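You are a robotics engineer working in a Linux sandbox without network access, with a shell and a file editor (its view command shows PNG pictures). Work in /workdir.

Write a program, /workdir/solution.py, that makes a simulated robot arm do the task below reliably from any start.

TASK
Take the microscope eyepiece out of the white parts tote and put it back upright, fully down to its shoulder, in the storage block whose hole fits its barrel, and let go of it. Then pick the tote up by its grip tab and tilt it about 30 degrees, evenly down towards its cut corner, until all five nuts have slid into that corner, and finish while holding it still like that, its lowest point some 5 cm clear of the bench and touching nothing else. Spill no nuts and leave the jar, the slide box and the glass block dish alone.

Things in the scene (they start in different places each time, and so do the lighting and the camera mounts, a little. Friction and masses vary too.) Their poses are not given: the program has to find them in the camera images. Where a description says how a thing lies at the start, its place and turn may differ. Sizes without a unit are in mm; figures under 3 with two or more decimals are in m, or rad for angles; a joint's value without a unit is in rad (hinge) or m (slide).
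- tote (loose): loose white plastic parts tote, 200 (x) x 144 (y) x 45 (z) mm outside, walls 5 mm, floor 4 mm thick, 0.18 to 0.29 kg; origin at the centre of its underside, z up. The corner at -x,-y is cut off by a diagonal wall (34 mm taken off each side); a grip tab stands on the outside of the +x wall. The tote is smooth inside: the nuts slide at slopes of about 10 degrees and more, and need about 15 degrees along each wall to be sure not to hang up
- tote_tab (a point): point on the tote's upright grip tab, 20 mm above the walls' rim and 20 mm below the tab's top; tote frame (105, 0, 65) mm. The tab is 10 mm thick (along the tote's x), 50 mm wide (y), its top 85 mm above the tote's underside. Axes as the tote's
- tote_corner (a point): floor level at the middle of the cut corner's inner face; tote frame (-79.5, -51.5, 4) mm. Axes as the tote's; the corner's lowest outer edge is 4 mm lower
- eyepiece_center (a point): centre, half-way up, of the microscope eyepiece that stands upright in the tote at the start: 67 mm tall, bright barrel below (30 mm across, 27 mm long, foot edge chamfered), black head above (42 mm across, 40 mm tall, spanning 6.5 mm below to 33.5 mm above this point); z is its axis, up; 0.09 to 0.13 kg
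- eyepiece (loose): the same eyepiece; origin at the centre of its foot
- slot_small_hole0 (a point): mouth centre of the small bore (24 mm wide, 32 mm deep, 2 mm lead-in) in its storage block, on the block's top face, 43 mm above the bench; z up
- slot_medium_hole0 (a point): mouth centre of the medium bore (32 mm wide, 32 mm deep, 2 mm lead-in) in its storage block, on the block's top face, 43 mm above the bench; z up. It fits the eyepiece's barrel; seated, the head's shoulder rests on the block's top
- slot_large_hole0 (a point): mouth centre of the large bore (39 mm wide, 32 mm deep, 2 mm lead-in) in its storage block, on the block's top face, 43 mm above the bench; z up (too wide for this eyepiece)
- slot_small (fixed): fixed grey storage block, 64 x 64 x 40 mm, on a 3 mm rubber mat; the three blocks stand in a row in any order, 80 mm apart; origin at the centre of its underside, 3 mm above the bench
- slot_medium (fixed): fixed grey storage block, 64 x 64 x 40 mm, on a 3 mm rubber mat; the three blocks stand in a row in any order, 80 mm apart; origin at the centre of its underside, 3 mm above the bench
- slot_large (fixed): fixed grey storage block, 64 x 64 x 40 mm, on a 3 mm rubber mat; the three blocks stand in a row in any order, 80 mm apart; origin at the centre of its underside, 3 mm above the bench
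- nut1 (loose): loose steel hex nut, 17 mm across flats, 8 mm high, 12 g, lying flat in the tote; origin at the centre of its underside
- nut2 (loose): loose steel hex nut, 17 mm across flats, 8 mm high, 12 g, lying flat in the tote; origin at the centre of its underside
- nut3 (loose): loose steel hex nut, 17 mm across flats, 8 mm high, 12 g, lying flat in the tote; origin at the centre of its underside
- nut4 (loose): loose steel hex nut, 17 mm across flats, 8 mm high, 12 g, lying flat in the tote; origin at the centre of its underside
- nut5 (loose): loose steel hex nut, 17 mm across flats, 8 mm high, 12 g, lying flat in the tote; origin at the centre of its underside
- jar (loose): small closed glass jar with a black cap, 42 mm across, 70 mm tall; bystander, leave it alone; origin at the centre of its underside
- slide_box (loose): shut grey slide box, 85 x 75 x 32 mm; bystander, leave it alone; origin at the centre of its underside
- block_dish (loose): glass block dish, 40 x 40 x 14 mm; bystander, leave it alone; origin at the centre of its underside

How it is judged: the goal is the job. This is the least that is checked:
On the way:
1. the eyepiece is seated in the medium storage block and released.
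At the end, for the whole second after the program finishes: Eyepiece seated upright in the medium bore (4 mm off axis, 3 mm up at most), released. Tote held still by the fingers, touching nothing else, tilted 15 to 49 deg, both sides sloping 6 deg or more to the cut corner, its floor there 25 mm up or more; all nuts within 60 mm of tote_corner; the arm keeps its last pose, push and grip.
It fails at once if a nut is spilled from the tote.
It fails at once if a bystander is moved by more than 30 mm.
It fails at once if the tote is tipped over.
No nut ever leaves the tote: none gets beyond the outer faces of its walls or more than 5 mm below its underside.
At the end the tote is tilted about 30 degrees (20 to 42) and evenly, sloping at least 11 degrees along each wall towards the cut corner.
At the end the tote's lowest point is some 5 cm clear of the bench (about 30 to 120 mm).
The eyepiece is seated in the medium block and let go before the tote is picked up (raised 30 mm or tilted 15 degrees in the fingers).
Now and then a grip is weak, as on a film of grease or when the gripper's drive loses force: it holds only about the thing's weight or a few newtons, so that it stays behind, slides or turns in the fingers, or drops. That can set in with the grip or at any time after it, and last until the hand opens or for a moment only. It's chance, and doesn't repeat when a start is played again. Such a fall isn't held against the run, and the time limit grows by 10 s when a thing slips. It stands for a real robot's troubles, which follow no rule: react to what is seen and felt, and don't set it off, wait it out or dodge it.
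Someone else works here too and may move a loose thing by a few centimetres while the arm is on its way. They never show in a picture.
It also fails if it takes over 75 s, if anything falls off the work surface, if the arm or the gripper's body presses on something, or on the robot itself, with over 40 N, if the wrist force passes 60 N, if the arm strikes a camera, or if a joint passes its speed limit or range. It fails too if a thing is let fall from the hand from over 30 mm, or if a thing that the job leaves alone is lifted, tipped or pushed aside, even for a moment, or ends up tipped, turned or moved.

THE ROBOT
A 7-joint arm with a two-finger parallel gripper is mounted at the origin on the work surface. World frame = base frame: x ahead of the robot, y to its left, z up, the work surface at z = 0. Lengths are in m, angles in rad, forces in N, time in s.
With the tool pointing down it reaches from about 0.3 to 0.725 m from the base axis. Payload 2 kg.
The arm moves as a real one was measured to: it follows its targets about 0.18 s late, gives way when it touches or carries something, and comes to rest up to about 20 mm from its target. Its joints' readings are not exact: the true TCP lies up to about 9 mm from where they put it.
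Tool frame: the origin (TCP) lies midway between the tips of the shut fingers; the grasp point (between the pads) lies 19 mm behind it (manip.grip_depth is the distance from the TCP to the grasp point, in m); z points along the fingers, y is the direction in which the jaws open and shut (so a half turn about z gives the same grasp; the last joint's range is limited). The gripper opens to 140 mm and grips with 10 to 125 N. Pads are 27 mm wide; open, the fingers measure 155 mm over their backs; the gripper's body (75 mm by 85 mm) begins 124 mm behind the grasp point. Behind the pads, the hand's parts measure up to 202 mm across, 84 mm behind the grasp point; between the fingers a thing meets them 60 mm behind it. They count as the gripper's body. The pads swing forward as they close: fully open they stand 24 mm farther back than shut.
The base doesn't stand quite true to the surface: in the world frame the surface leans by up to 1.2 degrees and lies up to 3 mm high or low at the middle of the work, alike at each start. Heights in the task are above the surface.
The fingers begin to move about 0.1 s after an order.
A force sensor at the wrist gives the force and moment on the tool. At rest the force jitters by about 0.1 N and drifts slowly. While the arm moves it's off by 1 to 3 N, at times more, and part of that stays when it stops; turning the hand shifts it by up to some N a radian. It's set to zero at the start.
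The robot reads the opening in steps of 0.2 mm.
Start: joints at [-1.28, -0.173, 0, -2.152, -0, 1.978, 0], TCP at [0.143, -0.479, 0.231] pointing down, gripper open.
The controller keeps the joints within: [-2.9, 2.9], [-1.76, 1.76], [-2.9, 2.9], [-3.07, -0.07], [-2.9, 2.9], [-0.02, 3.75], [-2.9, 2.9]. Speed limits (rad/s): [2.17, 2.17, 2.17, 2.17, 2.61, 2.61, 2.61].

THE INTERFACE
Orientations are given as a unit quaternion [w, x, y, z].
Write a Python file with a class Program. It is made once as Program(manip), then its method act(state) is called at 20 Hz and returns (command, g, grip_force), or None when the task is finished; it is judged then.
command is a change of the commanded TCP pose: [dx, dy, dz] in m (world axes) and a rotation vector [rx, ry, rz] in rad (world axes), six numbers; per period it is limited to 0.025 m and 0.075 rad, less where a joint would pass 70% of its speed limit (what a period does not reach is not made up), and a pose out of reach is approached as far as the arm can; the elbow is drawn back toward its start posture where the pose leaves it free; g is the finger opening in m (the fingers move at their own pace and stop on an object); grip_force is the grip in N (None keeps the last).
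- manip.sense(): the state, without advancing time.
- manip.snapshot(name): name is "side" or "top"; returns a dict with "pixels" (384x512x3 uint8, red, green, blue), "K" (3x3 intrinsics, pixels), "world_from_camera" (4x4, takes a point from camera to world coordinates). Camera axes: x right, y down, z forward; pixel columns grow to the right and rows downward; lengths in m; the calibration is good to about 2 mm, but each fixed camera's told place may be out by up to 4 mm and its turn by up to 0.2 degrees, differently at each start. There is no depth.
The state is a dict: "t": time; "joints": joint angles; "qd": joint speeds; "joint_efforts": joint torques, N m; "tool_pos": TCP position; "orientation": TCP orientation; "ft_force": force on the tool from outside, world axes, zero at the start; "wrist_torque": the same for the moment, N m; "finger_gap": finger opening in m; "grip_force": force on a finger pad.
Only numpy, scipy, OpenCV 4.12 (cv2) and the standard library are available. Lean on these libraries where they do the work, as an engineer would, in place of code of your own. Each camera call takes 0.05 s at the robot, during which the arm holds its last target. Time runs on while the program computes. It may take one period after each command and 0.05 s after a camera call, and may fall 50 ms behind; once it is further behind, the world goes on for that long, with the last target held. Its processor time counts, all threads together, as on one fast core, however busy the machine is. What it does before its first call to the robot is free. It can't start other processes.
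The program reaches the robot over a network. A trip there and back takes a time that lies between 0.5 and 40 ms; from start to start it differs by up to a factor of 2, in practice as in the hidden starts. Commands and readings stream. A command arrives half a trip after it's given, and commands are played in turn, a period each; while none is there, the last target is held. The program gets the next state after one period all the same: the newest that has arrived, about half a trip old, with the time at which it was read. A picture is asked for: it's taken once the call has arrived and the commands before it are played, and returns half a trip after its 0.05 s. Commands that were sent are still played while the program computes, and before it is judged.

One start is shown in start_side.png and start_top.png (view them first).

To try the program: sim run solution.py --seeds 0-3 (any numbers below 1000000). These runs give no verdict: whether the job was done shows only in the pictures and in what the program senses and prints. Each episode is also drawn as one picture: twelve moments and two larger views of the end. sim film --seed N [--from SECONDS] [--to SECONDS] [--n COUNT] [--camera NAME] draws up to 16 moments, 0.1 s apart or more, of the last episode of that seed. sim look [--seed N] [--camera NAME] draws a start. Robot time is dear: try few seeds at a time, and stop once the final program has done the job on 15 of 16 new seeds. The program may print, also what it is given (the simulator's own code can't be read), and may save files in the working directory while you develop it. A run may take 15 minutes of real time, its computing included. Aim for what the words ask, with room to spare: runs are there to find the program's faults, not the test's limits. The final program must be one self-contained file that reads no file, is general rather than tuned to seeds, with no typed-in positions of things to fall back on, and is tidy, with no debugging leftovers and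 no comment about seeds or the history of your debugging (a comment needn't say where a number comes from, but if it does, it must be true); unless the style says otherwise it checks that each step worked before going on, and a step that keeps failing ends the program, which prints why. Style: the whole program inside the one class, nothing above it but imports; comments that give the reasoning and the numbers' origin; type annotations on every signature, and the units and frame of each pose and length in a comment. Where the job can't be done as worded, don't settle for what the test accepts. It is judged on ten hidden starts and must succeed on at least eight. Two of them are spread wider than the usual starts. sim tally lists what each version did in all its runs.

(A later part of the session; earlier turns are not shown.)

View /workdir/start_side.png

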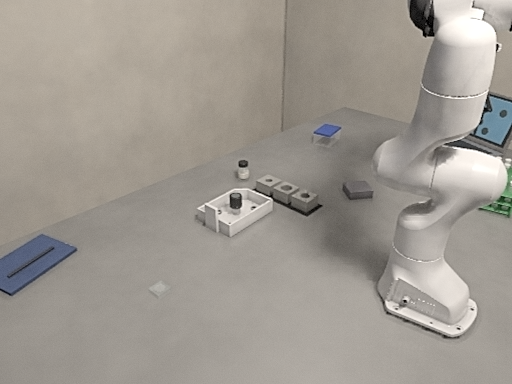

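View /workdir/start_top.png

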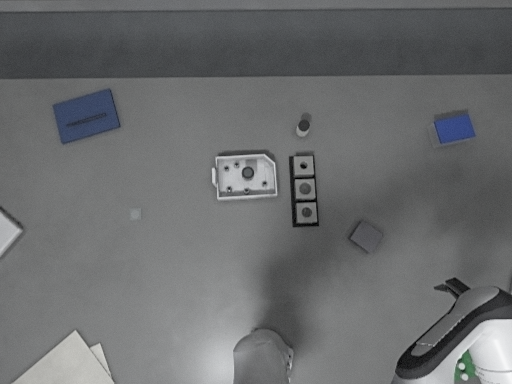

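```bash
cd /workdir; cat > solution.py <<'E'
from collections import deque
from collections.abc import Generator, Iterable, Iterator
from itertools import product
from typing import Any, NamedTuple

import cv2
import numpy as np
from scipy.ndimage import maximum_filter
from scipy.optimize import differential_evolution
from scipy.spatial.transform import RigidTransform as Pose
from scipy.spatial.transform import Rotation


class Program:
    """Seats the eyepiece in its block, then holds the tote tilted to its cut corner.

    Lengths are in m, angles in rad, forces in N and times in s. A Pose takes a thing's own
    frame to the world (base) frame, and points are in the world frame, unless noted.
    The tote's frame is the task's. The eyepiece's has its origin at the centre of the head
    and z along its axis, away from the foot. The bore's has its origin at the mouth.

    Things are found by fitting their known outlines to the pictures. The cameras and the
    arm disagree by more than the bore forgives, so the cameras are first tied to the hand.
    Each step is a generator that yields once per control period.
    """

    class Setback(Exception):
        """A step did not work; the message says why."""

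    class View(NamedTuple):
        camera: str
        grey: np.ndarray        # grey levels
        relative: np.ndarray    # grey level over the local mean, so free of the lighting
        projection: np.ndarray  # 3x3, direction in world axes to homogeneous pixel
        told_eye: np.ndarray    # the camera's told place, world frame, m

    class Outline(NamedTuple):
        view: "Program.View"
        edges: np.ndarray       # Nx3x3, thing's frame: point (m), way to the dark side, tangent
        signed: bool = True     # False if either side may be the darker one

    PERIOD = 0.05
    ATTEMPTS = 5
    UP = np.array([0.0, 0.0, 1.0])
    # TCP place from which the arm hides the work from neither camera; world frame, m.
    LOOKOUT = np.array([0.30, -0.30, 0.18])
    # Grid of the maps made from the top picture: all the arm reaches and a margin; world, m.
    CELL = 0.004
    MAP_X = np.arange(0.15, 0.95, CELL)
    MAP_Y = np.arange(-0.6, 0.6, CELL)

    # Sizes from the task. Tote frame, m.
    TOTE_OUTER = np.array([(-66, -72), (100, -72), (100, 72), (-100, 72), (-100, -38)]) / 1e3
    TOTE_INNER = np.array([(-64, -67), (95, -67), (95, 67), (-95, 67), (-95, -36)]) / 1e3
    FLOOR, RIM, TAB_TOP, TAB_X = 0.004, 0.045, 0.085, 0.105
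    CORNER = np.array([-0.0795, -0.0515, 0.004])
    LOW_EDGE = np.array([-0.083, -0.055, 0.0])   # middle of the cut corner's bottom edge
    # Eyepiece, m: the head's radius and half height, and the foot's depth below its centre.
    HEAD_RADIUS, HEAD_HALF, FOOT, BARREL = 0.021, 0.020, 0.047, 0.027
    BLOCK_TOP = 0.043                            # above the bench, m

    TILT = np.radians(30)
    CLEARANCE = 0.055   # tote over bench, m: "some 5 cm", and above the blocks' 43 mm
    OVERHEAD = 0.100    # over bench, m: clears the tallest thing, the tab, by 15 mm

    def __init__(self, manip: Any) -> None:
        self.manip = manip
        self.job = self._job()
        self.opening, self.grip_force = 0.14, 60.0
        self.held: Pose | None = None   # the gripped thing in the tool frame
        self.held_gap = 0.0             # finger gap when it was gripped, m
        # Corrections of the cameras' told places, world axes, m.
        self.shift = {"top": np.zeros(3), "side": np.zeros(3)}
        # Where the side camera sees the hand over the tote, less where the joints put it, m.
        self.hand_error: np.ndarray | None = None
        self.tote_edges = np.concatenate([
            self._polygon(self.TOTE_OUTER, self.RIM, 0.012),
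            self._polygon(self.TOTE_INNER[::-1], self.RIM, 0.012),
            self._polygon(self._rectangle(self.TAB_X, 0.005, 0.025), self.TAB_TOP, 0.008)])

    def act(self, state: dict[str, Any]) -> tuple[np.ndarray, float, float] | None:
        self.state = state
        self.tcp = Pose.from_components(
            state["tool_pos"], Rotation.from_quat(state["orientation"], scalar_first=True))
        self.force = np.array(state["ft_force"])
        try:
            next(self.job)
        except StopIteration:
            return None
        except self.Setback as why:
            print(f"Stopped at {state['t']:.1f} s: {why}")
            return None
        return self._servo(), self.opening, self.grip_force

    # ------------------------------------------------------------------ the job

    def _job(self) -> Iterator[None]:
        self._start_servo()
        self.top, self.side = self._look("top"), self._look("side")
        yield from self._register()
        self._find_tote()
        # The first tote found anchors what is known of the bench's slope; world frame, m.
        self.anchor = self.tote.translation

        for attempt in range(self.ATTEMPTS + 1):
            try:
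                eyepiece = self._find_eyepiece()
                if self._is_seated(eyepiece):
                    break
                if attempt < self.ATTEMPTS:
                    yield from self._store_eyepiece(eyepiece)
            except self.Setback as why:
                print(f"Eyepiece, try {attempt + 1}, {self.state['t']:.1f} s: {why}")
            yield from self._survey()
        else:
            raise self.Setback("the eyepiece could not be seated")

        for attempt in range(self.ATTEMPTS):
            try:
                yield from self._pick_and_tilt_tote(eyepiece)
                break
            except self.Setback as why:
                print(f"Tote, try {attempt + 1}, {self.state['t']:.1f} s: {why}")
            yield from self._survey()
        else:
            raise self.Setback("the tote could not be held tilted")
        yield from self._gather_nuts()

    def _survey(self) -> Iterator[None]:
        """Puts down whatever is held, gets out of the way and looks at the bench afresh."""
        if self.held is not None:
            yield from self._lower(self._bench(self.tcp.translation) + 0.01, 8.0, 0.05)
            yield from self._release()
        here = self.tcp.translation
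        yield from self._move(self._moved(self.ref, self.UP * max(0.14 - here[2], 0.0)))
        yield from self._move(self._facing(self.LOOKOUT), speed=0.3)
        yield from self._wait(0.2)
        self.top, self.side = self._look("top"), self._look("side")
        self._find_tote()
        yield

    def _register(self) -> Iterator[None]:
        """Finds the medium bore and shifts both cameras to agree with the arm there.

        A light touch on the block gives its height as the joints measure it. With heights
        known, the side picture alone places both the fingers and the block in the plane.
        """
        bore, edges = self._find_blocks()
        self.opening = 0.042   # the fingertips straddle the bore and land on the block's top
        yield from self._move(self._facing(bore.translation + 0.065 * self.UP))
        yield from self._settle(0.002)
        view = self._look("side")
        hand = self.tcp
        seen = self._find_hand(view, [self._slide(0.025, 0, 0), self._slide(0, 0.025, 0)])
        self.shift["side"] = hand.translation - seen.translation
        yield
        # The block's top is expected within 18 mm: 9 for the joints, 9 for the bench's lean.
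        yield from self._move(self._facing(bore.translation + 0.02 * self.UP), speed=0.1)
        if not (yield from self._lower(self.BLOCK_TOP - 0.02, 4.0, 0.03)):
            raise self.Setback("the fingers did not meet the storage block")
        bore = self._moved(bore, self.UP * (self.tcp.translation[2] - self.BLOCK_TOP))
        yield from self._move(self._moved(self.ref, 0.08 * self.UP))

        from_top, _ = self._fit([self.Outline(self.top, edges)], bore, self._planar(0.006, 0.02))
        self.bore, score = self._fit([self.Outline(self.side, edges)], from_top,
                                     self._planar(0.03, 0), effort=3)
        if score < 0.15:   # clear views score 0.35 to 0.5
            raise self.Setback("the side camera does not show the storage blocks")
        self.shift["top"] = self.bore.translation - from_top.translation

    # ------------------------------------------------------------------ eyepiece steps

    def _store_eyepiece(self, eyepiece: Pose) -> Iterator[None]:
        self.grip_force = 60.0
        upright = eyepiece.rotation.apply(self.UP)[2] > 0.7
        if upright:
            yield from self._grip_standing(eyepiece)
        else:
            yield from self._grip_lying(eyepiece)
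        # A short trial lift: from here an eyepiece that slips does not fall far.
        before = self._eyepiece_sag()
        yield
        yield from self._move(self._moved(self.ref, 0.018 * self.UP), speed=0.1)
        yield from self._wait(0.2)
        self._check_grip()
        if self._eyepiece_sag() > before + 0.004:
            raise self.Setback("the eyepiece slides in the fingers")
        yield
        yield from self._rise()

        if upright:
            # The jaws centre the eyepiece across the side camera's line of sight, where that
            # camera is exact. An error along it is the same at both ends and so cancels.
            rotation = self._facing(self.bore.translation).rotation
        else:
            rotation = self._leaning(self.bore.translation, -np.pi / 4)
        foot = self.held.apply(-self.FOOT * self.UP)   # tool frame, m
        mouth = Pose.from_components(self.bore.translation - rotation.apply(foot), rotation)
        yield from self._move(self._moved(mouth, (self.OVERHEAD - self.BLOCK_TOP) * self.UP),
                              pivot=foot)
        yield from self._move(self._moved(mouth, 0.022 * self.UP), speed=0.12)
        yield from self._wait(0.2)
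        sag = self._eyepiece_sag() - before
        yield
        if sag > 0.005:   # less than this is within the error of the measurement
            mouth = self._moved(mouth, sag * self.UP)
        yield from self._insert(mouth)
        yield from self._release()

    def _grip_standing(self, eyepiece: Pose) -> Iterator[None]:
        # Fingertips 2 mm below the head's centre: above the tote's rim, and above the block
        # once seated, with 22 mm of the head between the pads.
        tips = eyepiece.translation - 0.002 * self.UP
        self.opening = 0.042
        yield from self._move(self._facing(tips + 0.065 * self.UP))
        yield from self._settle(0.002)
        view = self._look("side")
        if self.hand_error is None:
            hand = self.tcp
            across = hand.rotation.apply([0, 1, 0])
            upward = np.cross(across, self._unit(self._eye(view) - tips))
            seen = self._find_hand(view, [self._slide(*0.012 * across),
                                          self._slide(*0.012 * upward)])
            self.hand_error = seen.translation - hand.translation
        yield from self._grip(self._facing(tips), 0.070, eyepiece, self._head(view, eyepiece))
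        self._check_width(2 * self.HEAD_RADIUS)

    def _grip_lying(self, eyepiece: Pose) -> Iterator[None]:
        """Lays a fallen eyepiece on clear bench and grips it there from 45 degrees above its
        head, so that a quarter turn about the jaws' axis stands it up."""
        centre = eyepiece.translation
        axis = self._unit(eyepiece.rotation.apply(self.UP) * [1, 1, 0])
        spot = self._clear_spot(centre, np.arange(0.40, 0.61, 0.02),
                                np.arange(-0.3, 0.8, 0.04), 0.075, False)
        bearing = self._bearing(spot)
        turn = self._wrap(bearing + np.pi / 2 - self._bearing(axis))
        yaw = self._pick_yaw(self._bearing(axis), centre, turn, spot)
        # Off centre if a wall is close: each finger needs its own room beside the head.
        across = np.cross(self.UP, axis)
        opening, offset = max(product((0.050, 0.056, 0.062), np.arange(-0.008, 0.009, 0.001)),
                              key=lambda way: self._finger_room(centre, across, *way))
        grasp = self._down(centre + offset * across - 0.009 * self.UP, yaw)
        self.opening = opening
        yield from self._move(self._moved(grasp, 0.11 * self.UP))
        yield from self._settle(0.002)
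        yield from self._grip(grasp, opening, eyepiece, self._head(self._look("side"), eyepiece))
        self._check_width(2 * self.HEAD_RADIUS)
        yield from self._rise()

        bench = self._bench(spot)
        yield from self._move(self._down(spot + self.ref.translation[2] * self.UP, yaw + turn))
        yield from self._move(self._down(spot + (bench + 0.03) * self.UP, yaw + turn), speed=0.15)
        yield from self._lower(bench, 4.0, 0.03)
        centre = (self.tcp * self.held).translation
        yield from self._release()

        # These tips keep the pads' corners 5 mm off the bench now, and 6 mm off the block later.
        lying = Pose.from_components(centre, Rotation.from_euler(
            "yz", [np.pi / 2, bearing + np.pi / 2]))
        tips = lying.apply([0.0065, 0.0, -0.0045])
        grasp = Pose.from_components(tips, self._leaning(centre, np.pi / 4))
        yield from self._move(self._moved(self.ref, 0.008 * self.UP))
        yield from self._move(self._moved(grasp, 0.008 * self.UP), turn_rate=0.6)
        yield from self._move(grasp)
        yield from self._settle(0.0015)
        yield from self._close(lying)
        self._check_width(2 * self.HEAD_RADIUS)

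    def _finger_room(self, centre: np.ndarray, across: np.ndarray, opening: float,
                     offset: float) -> float:
        """Least gap (m) from the fingers to a lying head, the tote's walls and the blocks."""
        room = opening / 2 - abs(offset) - self.HEAD_RADIUS
        along = np.cross(across, self.UP)
        for side, edge in product((-1, 1), (-0.0135, 0.0135)):   # pads: 27 mm wide, 7 thick
            corner = centre + (offset + side * (opening / 2 + 0.0035)) * across + edge * along
            to_wall = abs(self._inside(self.TOTE_OUTER, self.tote, corner) - 0.0025) - 0.0025
            to_block = -self._inside(self.row, self.bore, corner)
            room = min(room, to_wall - 0.0035, to_block - 0.0035)
        return room

    def _rise(self) -> Iterator[None]:
        """Lifts the gripped eyepiece until it passes over everything on the bench."""
        head = (self.ref * self.held).translation
        lift = self._bench(head) + self.OVERHEAD + self.FOOT - head[2]
        yield from self._move(self._moved(self.ref, lift * self.UP), speed=0.17)

    def _insert(self, mouth: Pose) -> Iterator[None]:
        """Pushes the barrel home. `mouth` is the TCP pose with the foot at the bore's mouth.

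        The lead-in catches about 3 mm of error. If the foot lands on the block's top instead,
        it is slid about under light pressure until it drops, first along the pads, where the
        eyepiece's place is least sure.
        """
        jaws = mouth.rotation.apply([0, 1, 0])
        axes = np.array([np.cross(jaws, self.UP), jaws])[:, :2]
        route = np.array([(0, 0), (6, 0), (-8, 0), (-8, 4), (8, 4), (8, -4), (-8, -4),
                          (-8, 0), (0, 0)]) / 1e3 @ axes   # world x, y, m
        marks = np.r_[0, np.cumsum(np.linalg.norm(np.diff(route, axis=0), axis=1))]
        aim = mouth.translation
        self.ref = self._moved(mouth, self.UP * (self.ref.translation[2] - aim[2]))
        yield from self._settle(0.0015)

        tare, travelled, landing, entered = self.force, 0.0, None, False
        guided = np.zeros(2)   # how far the lead-in has pushed the foot, world x, y, m
        self.servoed[2] = False
        for _ in range(round(12 / self.PERIOD)):
            self._check_held()
            push, depth = self.force - tare, aim[2] - self.tcp.translation[2]
            target = self.ref.translation
            # Past the barrel's length with no resistance, the fingers are sliding on the head.
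            if (depth > self.BARREL - 0.008 and push[2] > 9) or depth > self.BARREL + 0.008:
                return
            if landing is None and push[2] > 3:
                landing = depth
            if not entered and depth > (0.005 if landing is None else landing + 0.003):
                entered = True
                self.servoed[:] = False   # from here the bore guides the barrel
                target[:2] = self.tcp.translation[:2]
            sideways = np.linalg.norm(push[:2])
            if entered:
                target[:2] += 1e-4 * push[:2]
            elif landing is not None:
                # The top's friction is about 0.2; a steeper force comes from the lead-in.
                if sideways > 1.0 + 0.3 * push[2]:
                    guided += 0.0003 * push[:2] / sideways
                else:
                    travelled += 0.0005
                target[:2] = aim[:2] + guided + [np.interp(travelled, marks, r) for r in route.T]
            if travelled > marks[-1]:
                break
            # The arm's stiffness is about 1 N/mm, so this closes a force error in some 0.2 s.
            target[2] -= np.clip(0.00025 * ((13 if entered else 6) - push[2]), -0.001, 0.0015)
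            self.ref = Pose.from_components(target, mouth.rotation)
            yield
        raise self.Setback("the barrel does not go down the bore")

    def _is_seated(self, eyepiece: Pose) -> bool:
        # Tolerances cover the cameras' error; resting on the block's top it is 27 mm higher.
        miss = eyepiece.translation - self.bore.translation - self.HEAD_HALF * self.UP
        return bool(np.linalg.norm(miss[:2]) < 0.009 and abs(miss[2]) < 0.006
                    and eyepiece.rotation.apply(self.UP)[2] > 0.7)

    # ------------------------------------------------------------------ tote steps

    def _pick_and_tilt_tote(self, eyepiece: Pose) -> Iterator[None]:
        # With the tote turned 140 degrees from the arm's bearing, to the left of the base, the
        # tilted hand leaves the top camera a view of the cut corner (from the arm's geometry).
        start = self.tote.translation
        spot = self._clear_spot(start, np.arange(0.44, 0.521, 0.02),
                                np.arange(0.2, 0.61, 0.04), 0.15, True)
        heading = self._bearing(self.tote.rotation.apply([1, 0, 0]))
        turn = self._wrap(self._bearing(spot) + np.radians(140) - heading)
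        level = Pose.from_components(spot + (self._bench(spot) + self.CLEARANCE) * self.UP,
                                     Rotation.from_euler("z", heading + turn))
        extra = 0.0 if self._way_is_clear(eyepiece, spot, turn) else self.OVERHEAD - self.CLEARANCE

        # The jaws close across the tab's thickness, the fingertips 8 mm above the rim.
        tips = self.tote.apply([self.TAB_X, 0, self.RIM + 0.008])
        grasp = self._down(tips, self._pick_yaw(heading + np.pi / 2, tips, turn,
                                                level.apply([self.TAB_X, 0, 0])))
        self.opening, self.grip_force = 0.046, 100.0
        yield from self._move(self._moved(grasp, 0.07 * self.UP))
        yield from self._settle(0.002)
        yield from self._grip(grasp, 0.046, self.tote,
                              self.Outline(self._look("side"), self.tote_edges))
        self._check_width(0.010)

        yield from self._move(self._moved(self.ref, (self.CLEARANCE + extra) * self.UP), speed=0.1)
        yield from self._wait(0.3)
        self._check_grip()
        self._locate_held_tote()
        yield
        centre = self.held.translation   # tool frame, m
        yield from self._move(self._moved(level, extra * self.UP) * self.held.inv(),
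                              speed=0.15, turn_rate=0.8, pivot=centre)
        if extra:
            yield from self._move(level * self.held.inv(), speed=0.1)
        self._check_grip()
        self.level = level
        yield from self._tilt(np.pi / 4)

    def _way_is_clear(self, eyepiece: Pose, spot: np.ndarray, turn: float) -> bool:
        """Whether the tote, carried low to `spot`, passes the jar and the eyepiece by 20 mm."""
        jar = self._find_jar(eyepiece)
        if jar is None:
            return False
        start = self.tote.translation
        for u in np.linspace(0, 1, 21):
            pose = Pose.from_components(start + u * (spot - start),
                                        Rotation.from_euler("z", u * turn) * self.tote.rotation)
            for tall in (jar, eyepiece.translation):   # both are 21 mm in radius
                if -self._inside(self.TOTE_OUTER, pose, tall) < 0.021 + 0.020:
                    return False
        return True

    def _tip(self, angle: float, downhill: float) -> Iterator[None]:
        """Tips the held tote by `angle` about its lowest edge, which keeps its place.
        `downhill` is the fall line's angle from the tote's -x towards its -y."""
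        rotation = self.level.rotation * Rotation.from_rotvec(
            angle * np.array([np.sin(downhill), -np.cos(downhill), 0]))
        tote = Pose.from_components(
            self.level.apply(self.LOW_EDGE) - rotation.apply(self.LOW_EDGE), rotation)
        # Slowly, so that the nuts set off one by one and arrive gently.
        yield from self._move(tote * self.held.inv(), turn_rate=0.25,
                              pivot=self.held.apply(self.LOW_EDGE))

    def _tilt(self, *downhills: float) -> Iterator[None]:
        """Tilts along each fall line in turn, then checks the tote's pose in the pictures."""
        try:
            for downhill in downhills:
                yield from self._tip(self.TILT, downhill)
            yield from self._settle(0.002)
            self.servoed[:] = False   # a fixed target from now on, so the arm comes to rest
            yield from self._wait(0.4)
            self.tote = self._locate_held_tote()
        except self.Setback:
            self.servoed[:] = True
            if self.held is not None:
                yield from self._tip(0.0, 0.0)
            raise

    def _gather_nuts(self) -> Iterator[None]:
        """Nuts can queue along one wall; steepening that wall for a moment closes them up."""
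        for _ in range(3):
            stray = self._stray_nut()
            if stray is None:
                print(f"Done at {self.state['t']:.1f} s: eyepiece seated, nuts in the corner")
                return
            self.servoed[:] = True
            yield from self._tilt(np.radians(25 if stray[0] > stray[1] else 65), np.pi / 4)
        raise self.Setback("a nut stays away from the cut corner")

    # ------------------------------------------------------------------ gripping

    def _grip(self, grasp: Pose, opening: float, thing: Pose, outline: Outline) -> Iterator[None]:
        """Comes down to `grasp` and closes. `outline` is the thing's in a fresh side picture.
        Someone may have moved it, so its place is checked before and after the descent."""
        self._check_unmoved(thing, outline)
        self.opening = opening
        yield
        error = self._hand_error(grasp.translation)
        yield from self._move(self._moved(grasp, 0.045 * self.UP - error), speed=0.15)
        yield from self._move(self._moved(grasp, -error), speed=0.06, touchy=True)
        yield from self._settle(0.0015, touchy=True)
        self._check_unmoved(thing, outline._replace(view=self._look("side")))
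        yield
        yield from self._close(self._moved(thing, -error))

    def _close(self, thing: Pose) -> Iterator[None]:
        """Closes gently on a thing whose pose is given as the joints would measure it."""
        self.servoed[:] = False
        for opening in np.arange(self.opening, 0, -0.005):
            self.opening = opening
            yield
            if self.state["grip_force"] > 10:
                break
        self.opening = 0.0
        yield from self._wait(0.25)
        self.servoed[:] = True
        self.held_gap = self.state["finger_gap"]
        held = self.tcp.inv() * thing
        is_tote = self.held_gap < 0.02
        gripped = held.apply([self.TAB_X if is_tote else 0.0, 0, 0])   # tool frame, m
        self.held = self._moved(held, -gripped * [0, 1, 0])            # the jaws centre it

    def _check_width(self, width: float) -> None:
        # The pads give: the gap reads about 3 mm less than the thing between them.
        if abs(self.held_gap + 0.003 - width) > 0.004:
            raise self.Setback(f"the fingers closed to {self.held_gap * 1e3:.1f} mm "
                               f"on a part {width * 1e3:.0f} mm wide")

    def _check_held(self) -> None:
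        if self.held is not None and self.state["finger_gap"] < 0.4 * self.held_gap:
            self.held, self.opening = None, 0.03
            self.ref = self.tcp
            self.servoed[:] = True
            raise self.Setback("it dropped out of the fingers")

    def _check_grip(self) -> None:
        self._check_held()
        if self.state["grip_force"] < 0.6 * self.grip_force:
            raise self.Setback(f"the grip has faded to {self.state['grip_force']:.0f} N")

    def _release(self) -> Iterator[None]:
        self.held, self.opening = None, self.held_gap + 0.024
        self.servoed[:] = False
        self.ref = Pose.from_components(self.tcp.translation, self.ref.rotation)
        yield from self._wait(0.4)
        self.servoed[:] = True

    # ------------------------------------------------------------------ motion

    def _start_servo(self) -> None:
        self.ref = self.tcp        # where the TCP should be
        self.sent = self.tcp       # the sum of the commands given
        self.expected = self.tcp   # the reference after the arm's lag
        self.delayed = deque([self.tcp] * 4, maxlen=4)
        # Corrections of the reference: world x, y, z in m, then a rotation vector.
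        self.integral, self.proportional = np.zeros(6), np.zeros(6)
        self.servoed = np.ones(6, bool)   # an axis that is off keeps its correction and yields

    def _servo(self) -> np.ndarray:
        """The command that makes the arm follow `ref`, with a PI loop against its friction.

        The lag (four periods, then half the rest each period) was fitted to logged moves.
        That model is only good to some mm at speed, so the loop fades out there.
        """
        step = self._difference(self.delayed[0], self.expected) / 2
        self.delayed.append(self.ref)
        self.expected = self._stepped(self.expected, step)
        cap = np.repeat([0.005, 0.02], 3)
        error = np.clip(self._difference(self.expected, self.tcp), -cap, cap)
        error /= 1 + np.sum((step / cap) ** 2)
        self.integral = np.clip(self.integral + 2.5 * self.PERIOD * error * self.servoed,
                                -5 * cap, 5 * cap)
        self.proportional = np.where(self.servoed, 0.5 * error, self.proportional)
        command = self._difference(
            self._stepped(self.ref, self.integral + self.proportional), self.sent)
        command /= max(1, np.linalg.norm(command[:3]) / 0.024, np.linalg.norm(command[3:]) / 0.072)
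        self.sent = self._stepped(self.sent, command)
        return command

    def _move(self, goal: Pose, speed: float = 0.27, turn_rate: float = 0.85,
              pivot: np.ndarray = np.zeros(3), touchy: bool = False) -> Iterator[None]:
        """Eases the TCP to `goal` at a mean `speed` (m/s) or `turn_rate` (rad/s), the point
        `pivot` (tool frame) going straight. A `touchy` move stops at a light contact."""
        start, tare = self.ref, self.force
        first, last = start.apply(pivot), goal.apply(pivot)
        turn = self._difference(goal, start)[3:]
        wrist = (self.state["joints"][6] - turn[2]
                 + self._bearing(goal.translation) - self._bearing(start.translation))
        if abs(wrist) > 2.85 and abs(turn[2]) > 1:   # the last joint must go the long way round
            turn *= 1 - 2 * np.pi / np.linalg.norm(turn)
        duration = 0.25 + max(np.linalg.norm(last - first) / speed,
                              np.linalg.norm(turn) / turn_rate)
        for u in np.linspace(0, 1, round(duration / self.PERIOD) + 1)[1:]:
            u = u * u * (3 - 2 * u)
            rotation = Rotation.from_rotvec(u * turn) * start.rotation
            self.ref = Pose.from_components(first + u * (last - first) - rotation.apply(pivot),
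                                            rotation)
            yield
            self._watch(tare, touchy)

    def _settle(self, tolerance: float, touchy: bool = False) -> Iterator[None]:
        """Waits, 1.2 s at most, until the TCP stays within `tolerance` (m) of the reference."""
        tare, calm = self.force, 0
        for _ in range(round(1.2 / self.PERIOD)):
            yield
            self._watch(tare, touchy)
            miss = self._difference(self.ref, self.tcp)
            near = np.linalg.norm(miss[:3]) < tolerance and np.linalg.norm(miss[3:]) < 0.012
            calm = calm + 1 if near else 0
            if calm == 3:
                return

    def _watch(self, tare: np.ndarray, touchy: bool) -> None:
        # The sensor is off by 1 to 3 N in motion; 25 N is well under the 40 N allowed.
        self._check_held()
        if np.linalg.norm(self.force) > 25 or (touchy and np.linalg.norm(self.force - tare) > 6):
            self.ref = self.tcp
            raise self.Setback("the hand ran into something")

    def _lower(self, floor: float, force: float, speed: float) -> Generator[None, None, bool]:
        """Goes down at `speed` (m/s) until it meets `force`, at most to world height `floor`."""
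        self.ref = Pose.from_components(self.tcp.translation, self.ref.rotation)
        self.servoed[:] = True
        yield from self._wait(0.15)
        tare = self.force
        while self.force[2] - tare[2] < force and self.force[2] < 20:
            if self.tcp.translation[2] < floor:
                break
            self.ref = self._moved(self.ref, -speed * self.PERIOD * self.UP)
            yield
        self.ref = Pose.from_components(self.tcp.translation, self.ref.rotation)
        return bool(self.tcp.translation[2] >= floor)

    def _wait(self, duration: float) -> Iterator[None]:
        for _ in range(round(duration / self.PERIOD)):
            yield

    # ------------------------------------------------------------------ hand poses and places

    def _down(self, point: np.ndarray, yaw: float) -> Pose:
        """The TCP at `point`, pointing down, the tool's x at `yaw` from the world's."""
        return Pose.from_components(point, Rotation.from_euler("xz", [np.pi, yaw]))

    def _facing(self, point: np.ndarray) -> Pose:
        """The TCP at `point`, pointing down, so that the side camera looks between the jaws."""
        return self._down(point, self._bearing(point - self._eye(self.side)))

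    def _leaning(self, point: np.ndarray, lean: float) -> Rotation:
        """Jaws opening towards the base, the hand leaning by `lean` to the arm's left."""
        jaws = self.ref.rotation.apply([0, 1, 0])
        radial = self._unit(point * [1, 1, 0])
        yaw = self._bearing(radial) + np.copysign(np.pi / 2, jaws @ radial)
        return Rotation.from_rotvec(-lean * radial) * self._down(point, yaw).rotation

    def _pick_yaw(self, yaw: float, here: np.ndarray, turn: float, there: np.ndarray) -> float:
        """`yaw` or its opposite, whichever keeps the last joint further from its stops when a
        thing gripped `here` is turned by `turn` and brought `there`."""
        def strain(option: float) -> float:
            # Pointing down, the last joint's angle is the arm's bearing less the tool's yaw.
            joint = self._wrap(self._bearing(here) - option)
            return max(abs(joint), abs(joint - turn + self._bearing(there) - self._bearing(here)))
        return min(yaw, yaw + np.pi, key=strain)

    def _towards_tote(self, point: np.ndarray) -> float:
        """How far `point` lies from the bore (0) towards the tote's first place (1)."""
        line = (self.anchor - self.bore.translation)[:2]
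        return float(np.clip((point - self.bore.translation)[:2] @ line / (line @ line), -0.3, 1.3))

    def _bench(self, point: np.ndarray) -> float:
        """World height of the bench under `point`."""
        at_bore = self.bore.translation[2] - self.BLOCK_TOP
        return at_bore + self._towards_tote(point) * (self.anchor[2] - at_bore)

    def _hand_error(self, point: np.ndarray) -> np.ndarray:
        """Seen less measured place of the hand near `point`; nil at the bore by registration."""
        if self.hand_error is None:
            return np.zeros(3)
        return self._towards_tote(point) * self.hand_error

    def _clear_spot(self, near: np.ndarray, radii: np.ndarray, bearings: np.ndarray,
                    room: float, for_tote: bool) -> np.ndarray:
        """The place (z = 0), among the given radii and bearings from the base, that is nearest
        to `near` and has `room` (m) around it, or else comes closest to having it."""
        # A top-hat shows all that is small and 4 % brighter than the bench, even the glass dish.
        grey = np.log(cv2.GaussianBlur(self.top.grey, (0, 0), 1.2))
        bright = cv2.morphologyEx(self._map(grey, 0.01), cv2.MORPH_TOPHAT, np.ones((17, 17)))
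        free = (cv2.morphologyEx(bright, cv2.MORPH_OPEN, np.ones((4, 4))) < 0.04).astype(np.uint8)
        origin = [self.MAP_X[0], self.MAP_Y[0]]
        for polygon, pose, value in ((self.TOTE_OUTER * 1.25, self.tote, int(for_tote)),
                                     (self.row, self.bore, 0)):
            corners = pose.apply(np.c_[polygon, np.zeros(len(polygon))])[:, :2]
            cv2.fillPoly(free, [np.rint((corners - origin) / self.CELL).astype(np.int32)], value)
        space = cv2.distanceTransform(free, cv2.DIST_L2, 5) * self.CELL
        spots = np.array([(r * np.cos(b), r * np.sin(b), 0) for r, b in product(radii, bearings)])
        column, row = np.rint((spots[:, :2] - origin) / self.CELL).astype(int).T
        cost = np.linalg.norm(spots - near, axis=1) + 10 * np.maximum(room - space[row, column], 0)
        return spots[np.argmin(cost)]

    # ------------------------------------------------------------------ finding things

    def _find_blocks(self) -> tuple[Pose, np.ndarray]:
        """The medium bore by the top camera, and the three blocks' edges in its frame."""
        places = np.array([-0.08, 0.0, 0.08])   # along the row, m
        squares = np.concatenate([self._polygon(self._rectangle(x, 0.032, 0.032), 0, 0.008)
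                                  for x in places])
        row = self._search(squares, self.BLOCK_TOP, range(-90, 90, 5))
        row, score = self._fit([self.Outline(self.top, squares)], row, self._planar(0.008, 0.07))
        if score < 0.3:   # clear views score 0.55 to 0.7
            raise self.Setback("the top camera does not show the storage blocks")
        radii = [max(np.arange(0.009, 0.023, 0.001), key=lambda r: self._score(
            self.Outline(self.top, self._hole(x, r)), row, np.zeros((1, 6)))[0]) for x in places]
        places = places[np.argsort(radii)]   # small, medium, large
        edges = np.concatenate([squares] + [self._hole(x, r) for x, r in
                                            zip(places, (0.0125, 0.0165, 0.020))])
        edges[:, 0, 0] -= places[1]
        self.row = self._rectangle(-places[1], 0.112, 0.032)   # the row's footprint, bore frame, m
        return row * Pose.from_translation([places[1], 0, 0]), edges

    def _find_tote(self) -> None:
        rim = self.tote_edges[self.tote_edges[:, 0, 2] == self.RIM]
        rough = self._search(rim, self.bore.translation[2] - self.BLOCK_TOP, range(0, 360, 5))
        # The rim looks much the same after a half turn; the tab tells the two apart.
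        from_top, score = max(
            (self._fit([self.Outline(self.top, self.tote_edges)],
                       rough * Pose.from_rotation(Rotation.from_euler("z", flip)),
                       self._planar(0.008, 0.07)) for flip in (0, np.pi)), key=lambda f: f[1])
        if score < 0.2:   # clear views score 0.33 to 0.47
            raise self.Setback("the top camera does not show the tote standing on the bench")
        self.tote, _ = self._triangulate([self.Outline(self.side, self.tote_edges)],
                                         from_top, 0.016)
        # What remains between the two cameras here is their own error: put it on the top one.
        sight = self._unit(self._eye(self.top) - from_top.translation)
        change = self.tote.translation - from_top.translation
        self.shift["top"] = self.shift["top"] + change - sight * change[2] / sight[2]

    def _find_eyepiece(self) -> Pose:
        """Tries each dark spot as a standing eyepiece and, if none convinces, as a lying one."""
        found = []
        for spot in self._dark_spots(self.bore.translation[2] + self.HEAD_HALF):
            found.append(self._fit_eyepiece(Pose.from_translation(spot), False))
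            if found[-1][1] > 0.47:   # the eyepiece scores 0.5 to 0.6, other things under 0.4
                return found[-1][0]
        nudges = self._grid(0.008, 0.004)
        guesses = []
        for spot, yaw in product(self._dark_spots(self.bore.translation[2] - self.HEAD_RADIUS),
                                 range(0, 360, 15)):
            pose = Pose.from_components(spot, Rotation.from_euler("yz", [90, yaw], degrees=True))
            scores = self._mean_score(self._lying(self.top, pose), pose, nudges)
            guesses.append((self._stepped(pose, nudges[scores.argmax()]), scores.max()))
        guesses.sort(key=lambda guess: -guess[1])
        found += [self._fit_eyepiece(pose, True) for pose, _ in guesses[:5]]
        pose, score = max(found, key=lambda f: f[1], default=(None, 0.0))
        if score < 0.33:
            raise self.Setback("the eyepiece is not to be seen")
        return pose

    def _fit_eyepiece(self, guess: Pose, lying: bool) -> tuple[Pose, float]:
        def outlines(view: Program.View, pose: Pose) -> list[Program.Outline]:
            return self._lying(view, pose) if lying else [self._head(view, pose)]

        pose, top_score = self._fit(outlines(self.top, guess), guess,
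                                    self._planar(0.012, 0.25 if lying else 0))
        # A standing head's centre is between 47 mm (on the bench) and 90 mm (on a block) up.
        pose, side_score = self._triangulate(outlines(self.side, pose), pose,
                                             0.014 if lying else 0.032)
        return pose, (top_score + side_score) / 2

    def _find_jar(self, eyepiece: Pose) -> np.ndarray | None:
        """The centre of the jar's black cap (35 x 14 mm in the pictures), if it is seen."""
        for spot in self._dark_spots(self.bore.translation[2] + 0.02):
            if np.linalg.norm(spot - eyepiece.translation) < 0.03:
                continue
            pose = Pose.from_translation(spot)
            top, side = (self.Outline(view, self._cylinder(view, pose, 0.0175, -0.007, 0.007))
                         for view in (self.top, self.side))
            pose, top_score = self._fit([top], pose, self._planar(0.012, 0))
            pose, side_score = self._triangulate([side], pose, 0.012)
            if min(top_score, side_score) > 0.38:   # the cap scores over 0.44, bores under 0.3
                return pose.translation
        return None

    def _dark_spots(self, height: float) -> np.ndarray:
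        """The eight darkest spots 28 to 68 mm wide in the top picture, placed at `height`."""
        dark = cv2.morphologyEx(cv2.GaussianBlur(self._map(self.top.relative, height), (0, 0), 1),
                                cv2.MORPH_BLACKHAT, np.ones((17, 17)))
        disc = cv2.getStructuringElement(cv2.MORPH_ELLIPSE, (7, 7))
        dark = cv2.GaussianBlur(cv2.morphologyEx(dark, cv2.MORPH_OPEN, disc), (0, 0), 2)
        reach = np.hypot(self.MAP_X[None], self.MAP_Y[:, None])
        row, column = np.nonzero((dark == maximum_filter(dark, 9)) & (dark > 0.08)
                                 & (reach > 0.28) & (reach < 0.85))
        best = np.argsort(-dark[row, column])[:8]
        return np.c_[self.MAP_X[column], self.MAP_Y[row], np.full(len(row), height)][best]

    def _find_hand(self, view: View, freedom: list[np.ndarray]) -> Pose:
        """The TCP as the side camera sees it; the fingers must face it, 42 mm apart."""
        # The black fingers' outline as measured in pictures: tool frame, mm. The camera looks
        # down on them, so the lower edges it sees are those of the near face, x = -13.5.
        edges = []
        for k in (-1, 1):
            edges += [[(0, k * 22, -z), (0, k, 0), (0, 0, 1)] for z in range(0, 70, 4)]
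            edges += [[(0, k * 28.2, -z), (0, -k, 0), (0, 0, 1)] for z in range(0, 27, 4)]
            edges += [[(0, k * 33.5, -z), (0, -k, 0), (0, 0, 1)] for z in range(36, 60, 4)]
            edges += [[(-13.5, k * y, 0), (0, 0, -1), (0, 1, 0)] for y in (24.5, 25, 25.5)]
            edges += [[(-13.5, k * y, -74), (0, 0, -1), (0, 1, 0)] for y in range(39, 50, 2)]
        edges = np.array(edges) * [[1e-3], [1], [1]]
        seen, score = self._fit([self.Outline(view, edges)], self.tcp, freedom, effort=3)
        if score < 0.25:   # clear views score 0.5 to 0.7
            raise self.Setback("the side camera does not show the fingers")
        return seen

    # ------------------------------------------------------------------ checks by eye

    def _check_unmoved(self, thing: Pose, outline: Outline) -> None:
        """The outline must fit best at the known place, and still fit a good part of what it
        did in the survey (the hand hides some)."""
        shifts = self._grid(0.06, 0.003)
        near = np.linalg.norm(shifts, axis=1) < 0.007
        scores = self._score(outline, thing, shifts)
        before = self._score(outline._replace(view=self.side), thing, shifts[near]).max()
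        if scores[near].max() < max(0.85 * scores.max(), 0.4 * before):
            raise self.Setback("it is no longer where it was seen")

    def _eyepiece_sag(self) -> float:
        """How far (m) the held eyepiece is seen below where the hand should have it."""
        view = self._look("side")
        pose = self._moved(self.tcp * self.held, self._hand_error(self.tcp.translation))
        seen, _ = self._fit([self._head(view, pose)], pose,
                            [self._slide(0, 0, 0.022),
                             self._slide(*0.005 * self._across(view, pose.translation))])
        return float(pose.translation[2] - seen.translation[2])

    def _locate_held_tote(self) -> Pose:
        """The held tote by both cameras; it must sit in the fingers as it was gripped."""
        self.top, self.side = self._look("top"), self._look("side")
        self._check_held()
        expected = self._moved(self.tcp * self.held, self._hand_error(self.tcp.translation))
        outlines = [self.Outline(view, np.concatenate(
            [self.tote_edges, self._tote_skirt(view, expected)])) for view in (self.top, self.side)]
        seen, _ = self._fit(outlines, expected,
                            self._planar(0.014, 0.07) + [self._slide(0, 0, 0.014)], effort=2)
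        seen, score = self._fit(outlines, seen, np.diag([0.005] * 3 + [0.12, 0.12, 0.03]))
        lean = np.linalg.norm(seen.rotation.apply(self.UP) - expected.rotation.apply(self.UP))
        sag = expected.apply(self.LOW_EDGE)[2] - seen.apply(self.LOW_EDGE)[2]
        # Within these bounds each wall still slopes 15 degrees, the corner 4 cm off the bench.
        if score < 0.08 or lean > np.radians(5.5) or sag > 0.015:
            raise self.Setback("the tote has shifted in the fingers")
        return seen

    def _stray_nut(self) -> np.ndarray | None:
        """Where a nut lies too far out, from the cut corner in the tote's x and y (m), if any."""
        # The floor at the nuts' half height, in 2 mm cells, 4 mm clear of the walls.
        x, y = np.meshgrid(np.arange(-0.091, 0.05, 0.002), np.arange(-0.063, 0.064, 0.002))
        cells = np.stack([x, y, np.full_like(x, 0.008)], -1)
        points = self.tote.apply(cells.reshape(-1, 3)).reshape(cells.shape)
        floor = np.log(self._sample(self.top.grey, self._project(self.top, points)))
        dark = cv2.morphologyEx(floor, cv2.MORPH_BLACKHAT, np.ones((13, 13))) > 0.35
        # A nut whose centre is 55 mm out reaches to 63 mm. Beyond 90 mm is the hand.
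        offset = (cells - self.CORNER)[..., :2]
        distance = np.linalg.norm(offset, axis=-1)
        stray = dark & (distance > 0.063) & (distance < 0.09)
        return offset[stray].mean(0) if stray.sum() > 8 else None

    # ------------------------------------------------------------------ outlines

    def _rectangle(self, x: float, half_x: float, half_y: float) -> np.ndarray:
        return np.array([(-1, -1), (1, -1), (1, 1), (-1, 1)]) * [half_x, half_y] + [x, 0]

    def _polygon(self, corners: np.ndarray, z: float, spacing: float) -> np.ndarray:
        """Edge points round a level polygon, dark on the right of the way round."""
        edges = []
        for a, b in zip(corners, np.roll(corners, -1, 0)):
            count = max(1, round(np.linalg.norm(b - a) / spacing))
            tx, ty = self._unit(b - a)
            edges += [[(*(a + u * (b - a)), z), (ty, -tx, 0), (tx, ty, 0)]
                      for u in (np.arange(count) + 0.5) / count]
        return np.array(edges)

    def _hole(self, x: float, radius: float) -> np.ndarray:
        angles = np.linspace(0, -2 * np.pi, 20, endpoint=False)
        return self._polygon(np.c_[x + radius * np.cos(angles), radius * np.sin(angles)], 0, 1)

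    def _tote_skirt(self, view: View, tote: Pose) -> np.ndarray:
        """The bottom edges of the outer walls that face the camera."""
        edges = self._polygon(self.TOTE_OUTER, 0, 0.012)
        sight = self._unit(tote.inv().apply(self._eye(view)))
        facing = edges[:, 1] @ sight > 0.2
        edges[:, 1] = -self.UP
        return edges[facing]

    def _cylinder(self, view: View, pose: Pose, radius: float, low: float,
                  high: float) -> np.ndarray:
        """Silhouette of a dark cylinder from `low` to `high` along the z axis of `pose`."""
        sight = pose.inv().apply(self._eye(view))
        left = self._unit(np.cross(self.UP, sight))
        angles = (np.arange(24)[:, None] + 0.5) * np.pi / 12
        outward = np.cos(angles) * left + np.sin(angles) * np.cross(left, self.UP)
        arcs = radius * outward + self.UP * np.where(np.sin(angles) * sight[2] > 0, low, high)
        sides = [k * radius * left + z * self.UP
                 for k, z in product((-1, 1), np.linspace(low, high, 8)[1:-1])]
        points = np.r_[arcs, sides]
        tangents = np.r_[np.cross(self.UP, outward), [self.UP] * len(sides)]
        return np.stack([points, (self.UP * (low + high) / 2 - points) / radius, tangents], 1)

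    def _head(self, view: View, pose: Pose) -> Outline:
        """The eyepiece's black head, less what the standing tote's tab and walls hide of it."""
        edges = self._cylinder(view, pose, self.HEAD_RADIUS, -self.HEAD_HALF, self.HEAD_HALF)
        points = (self.tote.inv() * pose).apply(edges[:, 0])
        sight = self._unit(self.tote.inv().apply(self._eye(view)) - points[0])
        x, y, z = (points[:, None] + np.arange(0.01, 0.2, 0.002)[:, None] * sight).T
        tab = (abs(x - self.TAB_X) < 0.007) & (abs(y) < 0.028) & (z < self.TAB_TOP + 0.003)
        wall = (abs(np.maximum(abs(x) - 0.0975, abs(y) - 0.0695)) < 0.0025) & (z < self.RIM)
        visible = ~(tab | wall).any(0)
        return self.Outline(view, edges[visible] if visible.sum() > 10 else edges)

    def _lying(self, view: View, pose: Pose) -> list[Outline]:
        """Head and barrel. The shiny barrel may be lighter or darker than what it lies on."""
        barrel = self._cylinder(view, pose, 0.015, -self.FOOT, -self.HEAD_HALF)
        head = self._head(view, pose)
        return [head, self.Outline(view, barrel[barrel[:, 0, 2] < -0.022], False)]

    # ------------------------------------------------------------------ cameras and fitting

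    def _look(self, camera: str) -> View:
        shot = self.manip.snapshot(camera)
        # The offset keeps the noise of black parts from blowing up in ratios and logarithms.
        grey = cv2.cvtColor(shot["pixels"], cv2.COLOR_RGB2GRAY).astype(np.float32) + 10
        relative = cv2.GaussianBlur(grey, (0, 0), 0.6) / cv2.blur(grey, (41, 41))
        mount = shot["world_from_camera"]
        return self.View(camera, grey, relative, shot["K"] @ mount[:3, :3].T, mount[:3, 3])

    def _eye(self, view: View) -> np.ndarray:
        return view.told_eye + self.shift[view.camera]

    def _across(self, view: View, point: np.ndarray) -> np.ndarray:
        """The level direction at right angles to the camera's line of sight to `point`."""
        return self._unit(np.cross(self.UP, point - self._eye(view)))

    def _project(self, view: View, points: np.ndarray) -> np.ndarray:
        pixels = (points - self._eye(view)) @ view.projection.T
        return pixels[..., :2] / pixels[..., 2:]

    def _sample(self, image: np.ndarray, pixels: np.ndarray) -> np.ndarray:
        return cv2.remap(image, pixels.astype(np.float32), None, cv2.INTER_LINEAR,
                         borderMode=cv2.BORDER_REPLICATE)

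    def _map(self, image: np.ndarray, height: float) -> np.ndarray:
        """An image from the top camera, redrawn on the map's grid at world `height`."""
        points = np.stack(np.broadcast_arrays(self.MAP_X[None], self.MAP_Y[:, None], height), -1)
        return self._sample(image, self._project(self.top, points))

    def _search(self, edges: np.ndarray, height: float, yaws: Iterable[int]) -> Pose:
        """The best match of level `edges` anywhere in the top picture, for a thing whose origin
        is at world `height`; `yaws` are in degrees."""
        image = self._map(self.top.relative, height + edges[0, 0, 2])
        image = np.tanh((image - cv2.GaussianBlur(image, (0, 0), 2.5)) / 0.2)
        image = cv2.GaussianBlur(image, (0, 0), 0.8)
        half = 36   # cells; holds the row of blocks or the tote at any turn
        matches = []
        for yaw in yaws:
            rotation = Rotation.from_euler("z", yaw, degrees=True)
            template = np.zeros((2 * half + 1, 2 * half + 1), np.float32)
            for brightness in (-1, 1):
                cells = rotation.apply(edges[:, 0] / self.CELL - brightness * edges[:, 1]) + half
                column, row = np.rint(cells[:, :2]).astype(int).T
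                np.add.at(template, (row, column), brightness)
            _, score, _, (column, row) = cv2.minMaxLoc(
                cv2.matchTemplate(image, template, cv2.TM_CCORR))
            place = [self.MAP_X[column + half], self.MAP_Y[row + half], height]
            matches.append((Pose.from_components(place, rotation), score))
        return max(matches, key=lambda match: match[1])[0]

    def _score(self, outline: Outline, pose: Pose, steps: np.ndarray) -> np.ndarray:
        """Mean contrast across the outline with `pose` changed by each of `steps` (Nx6)."""
        view = outline.view
        turns = (Rotation.from_rotvec(steps[:, 3:]) * pose.rotation).as_matrix().transpose(0, 2, 1)
        points, darkward, tangents = (outline.edges[:, k] @ turns for k in range(3))
        points += (pose.translation + steps[:, :3])[:, None]
        pixels = self._project(view, points)
        # The edges' directions in the picture hardly change between steps: use the first's.
        along, dark = (self._project(view, points[0] + 1e-3 * way[0]) - pixels[0]
                       for way in (tangents, darkward))
        normal = along[:, ::-1] * [1, -1] / (np.linalg.norm(along, axis=1, keepdims=True) + 1e-9)
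        normal *= 0.7 * np.sign(np.sum(normal * dark, axis=1, keepdims=True))   # pixels
        contrast = (self._sample(view.relative, pixels - normal)
                    - self._sample(view.relative, pixels + normal))
        # The root keeps a few strong edges from outvoting many faint ones.
        contrast /= np.sqrt(np.abs(contrast) + 0.05)
        return (contrast if outline.signed else np.abs(contrast)).mean(1)

    def _mean_score(self, outlines: list[Outline], pose: Pose, steps: np.ndarray) -> np.ndarray:
        return np.average([self._score(outline, pose, steps) for outline in outlines], axis=0,
                          weights=[len(outline.edges) for outline in outlines])

    def _fit(self, outlines: list[Outline], pose: Pose, freedom: Iterable[np.ndarray],
             effort: int = 1) -> tuple[Pose, float]:
        """The best pose and its score, within plus or minus each step in `freedom` of `pose`."""
        basis = np.array([step for step in freedom if step.any()])
        result = differential_evolution(
            lambda shares: -self._mean_score(outlines, pose, shares.T @ basis),
            [(-1, 1)] * len(basis), x0=np.zeros(len(basis)), popsize=14 * effort, maxiter=35,
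            tol=0.003, polish=False, vectorized=True, updating="deferred", rng=0)
        return self._stepped(pose, result.x @ basis), float(-result.fun)

    def _triangulate(self, outlines: list[Outline], from_top: Pose,
                     span: float) -> tuple[Pose, float]:
        """Slides a pose found by the top camera up to `span` (m) along that camera's line of
        sight, and a little sideways, until it fits the `outlines` of the side picture."""
        point = from_top.translation
        freedom = [self._slide(*span * self._unit(self._eye(self.top) - point)),
                   self._slide(*0.008 * self._across(self.side, point))]
        return self._fit(outlines, from_top, freedom, effort=2)

    # ------------------------------------------------------------------ small geometry
    # A step is six numbers: a shift in m and a rotation vector in rad, both in world axes.

    def _slide(self, x: float, y: float, z: float) -> np.ndarray:
        return np.array([x, y, z, 0.0, 0.0, 0.0])

    def _planar(self, shift: float, turn: float) -> list[np.ndarray]:
        return [self._slide(shift, 0, 0), self._slide(0, shift, 0), np.r_[np.zeros(5), turn]]

    def _grid(self, span: float, spacing: float) -> np.ndarray:
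        ticks = np.arange(-span, span + spacing / 2, spacing)
        return np.pad(list(product(ticks, ticks)), ((0, 0), (0, 4)))

    def _stepped(self, pose: Pose, step: np.ndarray) -> Pose:
        return Pose.from_components(pose.translation + step[:3],
                                    Rotation.from_rotvec(step[3:]) * pose.rotation)

    def _difference(self, to: Pose, start: Pose) -> np.ndarray:
        return np.r_[to.translation - start.translation,
                     (to.rotation * start.rotation.inv()).as_rotvec()]

    def _moved(self, pose: Pose, shift: np.ndarray) -> Pose:
        return Pose.from_translation(shift) * pose

    def _inside(self, polygon: np.ndarray, pose: Pose, point: np.ndarray) -> float:
        """How far (m) `point` lies inside a level polygon given in the frame of `pose`."""
        x, y, _ = pose.inv().apply(point)
        return cv2.pointPolygonTest(polygon.astype(np.float32), (x, y), True)

    def _unit(self, vector: np.ndarray) -> np.ndarray:
        return vector / np.linalg.norm(vector)

    def _bearing(self, vector: np.ndarray) -> float:
        return float(np.arctan2(vector[1], vector[0]))

    def _wrap(self, angle: float) -> float:
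        return (angle + np.pi) % (2 * np.pi) - np.pi
E
cat > wrap.txt <<'E'

import pickle, time as _t, sys as _s
_P=Program
class Program(_P):
    def __init__(s,m):
        np.set_printoptions(precision=1,suppress=True,linewidth=200)
        s._L=[]; s._V=[]; s._F=[]; s._raw=m
        class M:
            def snapshot(_,n):
                sh=m.snapshot(n); s._V.append((n,sh,s.state,dict(s.shift),_s._getframe(2).f_code.co_name)); return sh
        super().__init__(M())
    def n(s,*a): print('%.2f'%s.state['t'],*[('%.3g'%x if isinstance(x,float) else x) for x in a])
    def _fit(s,o,p,f,effort=1):
        r=super()._fit(o,p,f,effort); who=_s._getframe(1).f_code.co_name
        s._F.append((who,s.state['t'],len(s._V),r[0].as_matrix(),r[1]))
        if who in('_locate_held_tote','_eyepiece_sag','_find_hand'): d=s._difference(r[0],p); s.n(who,d[:3]*1e3,np.degrees(d[3:]),r[1])
        return r
    def _find_eyepiece(s):
        r=super()._find_eyepiece(); s.n('eye',r.translation*1e3,r.rotation.apply(s.UP),'over tote',(r.translation[2]-s.tote.translation[2])*1e3,'vs bore',(r.translation-s.bore.translation)*1e3,s._F[-2][4],s._F[-1][4]); return r
    def _find_tote(s):
        super()._find_tote(); s.n('tote',s.tote.translation*1e3,s.tote.rotation.as_euler('zyx',True)[0],s._F[-1][4])
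    def _check_unmoved(s,thing,o):
        sh=s._grid(.06,.003); near=np.linalg.norm(sh,axis=1)<.007; sc=s._score(o,thing,sh); b=s._score(o._replace(view=s.side),thing,sh[near]).max()
        s.n('unmoved near %.2f far %.2f before %.2f'%(sc[near].max(),sc[~near].max(),b),sh[sc.argmax(),:2]*1e3); super()._check_unmoved(thing,o)
    def _insert(s,m):
        t=s.state['t']; s._ins=(t,m.translation)
        try: yield from super()._insert(m)
        finally: s.n('insert took',s.state['t']-t,m.rotation.inv().apply(s.tcp.translation-m.translation)*1e3,s.force)
    def _way_is_clear(s,e,spot,turn):
        r=super()._way_is_clear(e,spot,turn); s.n('spot',spot*1e3,np.degrees(turn),'clear',r); return r
    def _close(s,t):
        yield from super()._close(t); s.n('closed',s.held_gap*1e3,s.state['grip_force'],s.held.translation*1e3,'q7',s.state['joints'][6])
    def _stray_nut(s):
        r=super()._stray_nut(); s.n('stray',r,s.state['joints']); return r
    def act(s,st):
        o=None
        try:
            o=super().act(st); s._L.append(dict(st,ref=s.ref.translation,trim=s.integral.copy(),op=s.opening)); return o
        finally:
            if o is None:
                fn='d/r%d.pkl'%(_t.time_ns()//1000%10**10); print(fn); pickle.dump((s._L,s._V,s._F),open(fn,'wb'))
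E
cat > off.py <<'E'
import pickle,glob,time,numpy as np,cv2
from solution import *
np.set_printoptions(precision=1,suppress=True,linewidth=200)
def mkview(P,v):
    if isinstance(v,tuple):
        class M:
            def snapshot(_,n): return v[1]
        P.manip=M(); return P._look(v[0])
    g=cv2.cvtColor(v['raw'],cv2.COLOR_RGB2GRAY).astype(np.float32)+10
    return P.View(v['name'],g,v['img'],v['M'],v['told'])
def crop(P,v,c,w,h,k,pts=()):
    c0=P._project(v,c).astype(int)-[w//2,h//2]; im=cv2.resize(cv2.getRectSubPix(v.grey-10,(w,h),tuple(c0+[(w-1)/2,(h-1)/2])),None,fx=k,fy=k,interpolation=cv2.INTER_CUBIC)
    im=cv2.cvtColor(np.clip(im*255/np.percentile(im,99.8),0,255).astype(np.uint8),cv2.COLOR_GRAY2BGR)
    for p in pts:
        for q in (P._project(v,p)-c0+.5)*k-.5: cv2.circle(im,tuple(np.rint(q).astype(int)),1,(0,0,255),-1)
    return im
if __name__=='__main__':
  ims=[]
  for f in 'r7600758120 r7603990359 r7602369039 r7602613320 r7617226463 r7616611214 r7413879855 r7412384207 r7410409179 r7414374054'.split():
    L,V,K=pickle.load(open(f'd/{f}.pkl','rb')); P=Program(None); P.shift=V[-1][2]
    P.top,P.side=[mkview(P,v[0]) for v in V[:2]]; P.bore,_=P._find_blocks(); P._find_tote(); e=P._find_eyepiece(); print(f,'first',(e.translation-P.tote.translation)*1e3)
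    P.top,P.side=[mkview(P,v[0]) for v in (V[6:8] if K else V[-2:])]; P._find_tote()
    o=P._fit_eyepiece; sc=[]
    def w(g,l):
        r=o(g,l); sc.append('%s%.2f'%('L' if l else '',r[1])); return r
    P._fit_eyepiece=w; t=time.time(); e=P._find_eyepiece(); t=time.time()-t
    print('  ',e.translation*1e3,e.rotation.apply(P.UP),*sc,'%.2fs'%t,P._is_seated(e),P._find_jar(e))
    ims.append(np.hstack([crop(P,v,e.translation,50,50,6,[e.apply(o.edges[:,0]) for o in P._lying(v,e)]) for v in(P.top,P.side)]))
  ims+=[0*ims[0]]*2
  cv2.imwrite('z.png',np.vstack([np.hstack(ims[i:i+3]) for i in range(0,12,3)]))
E
python3 off.py
```

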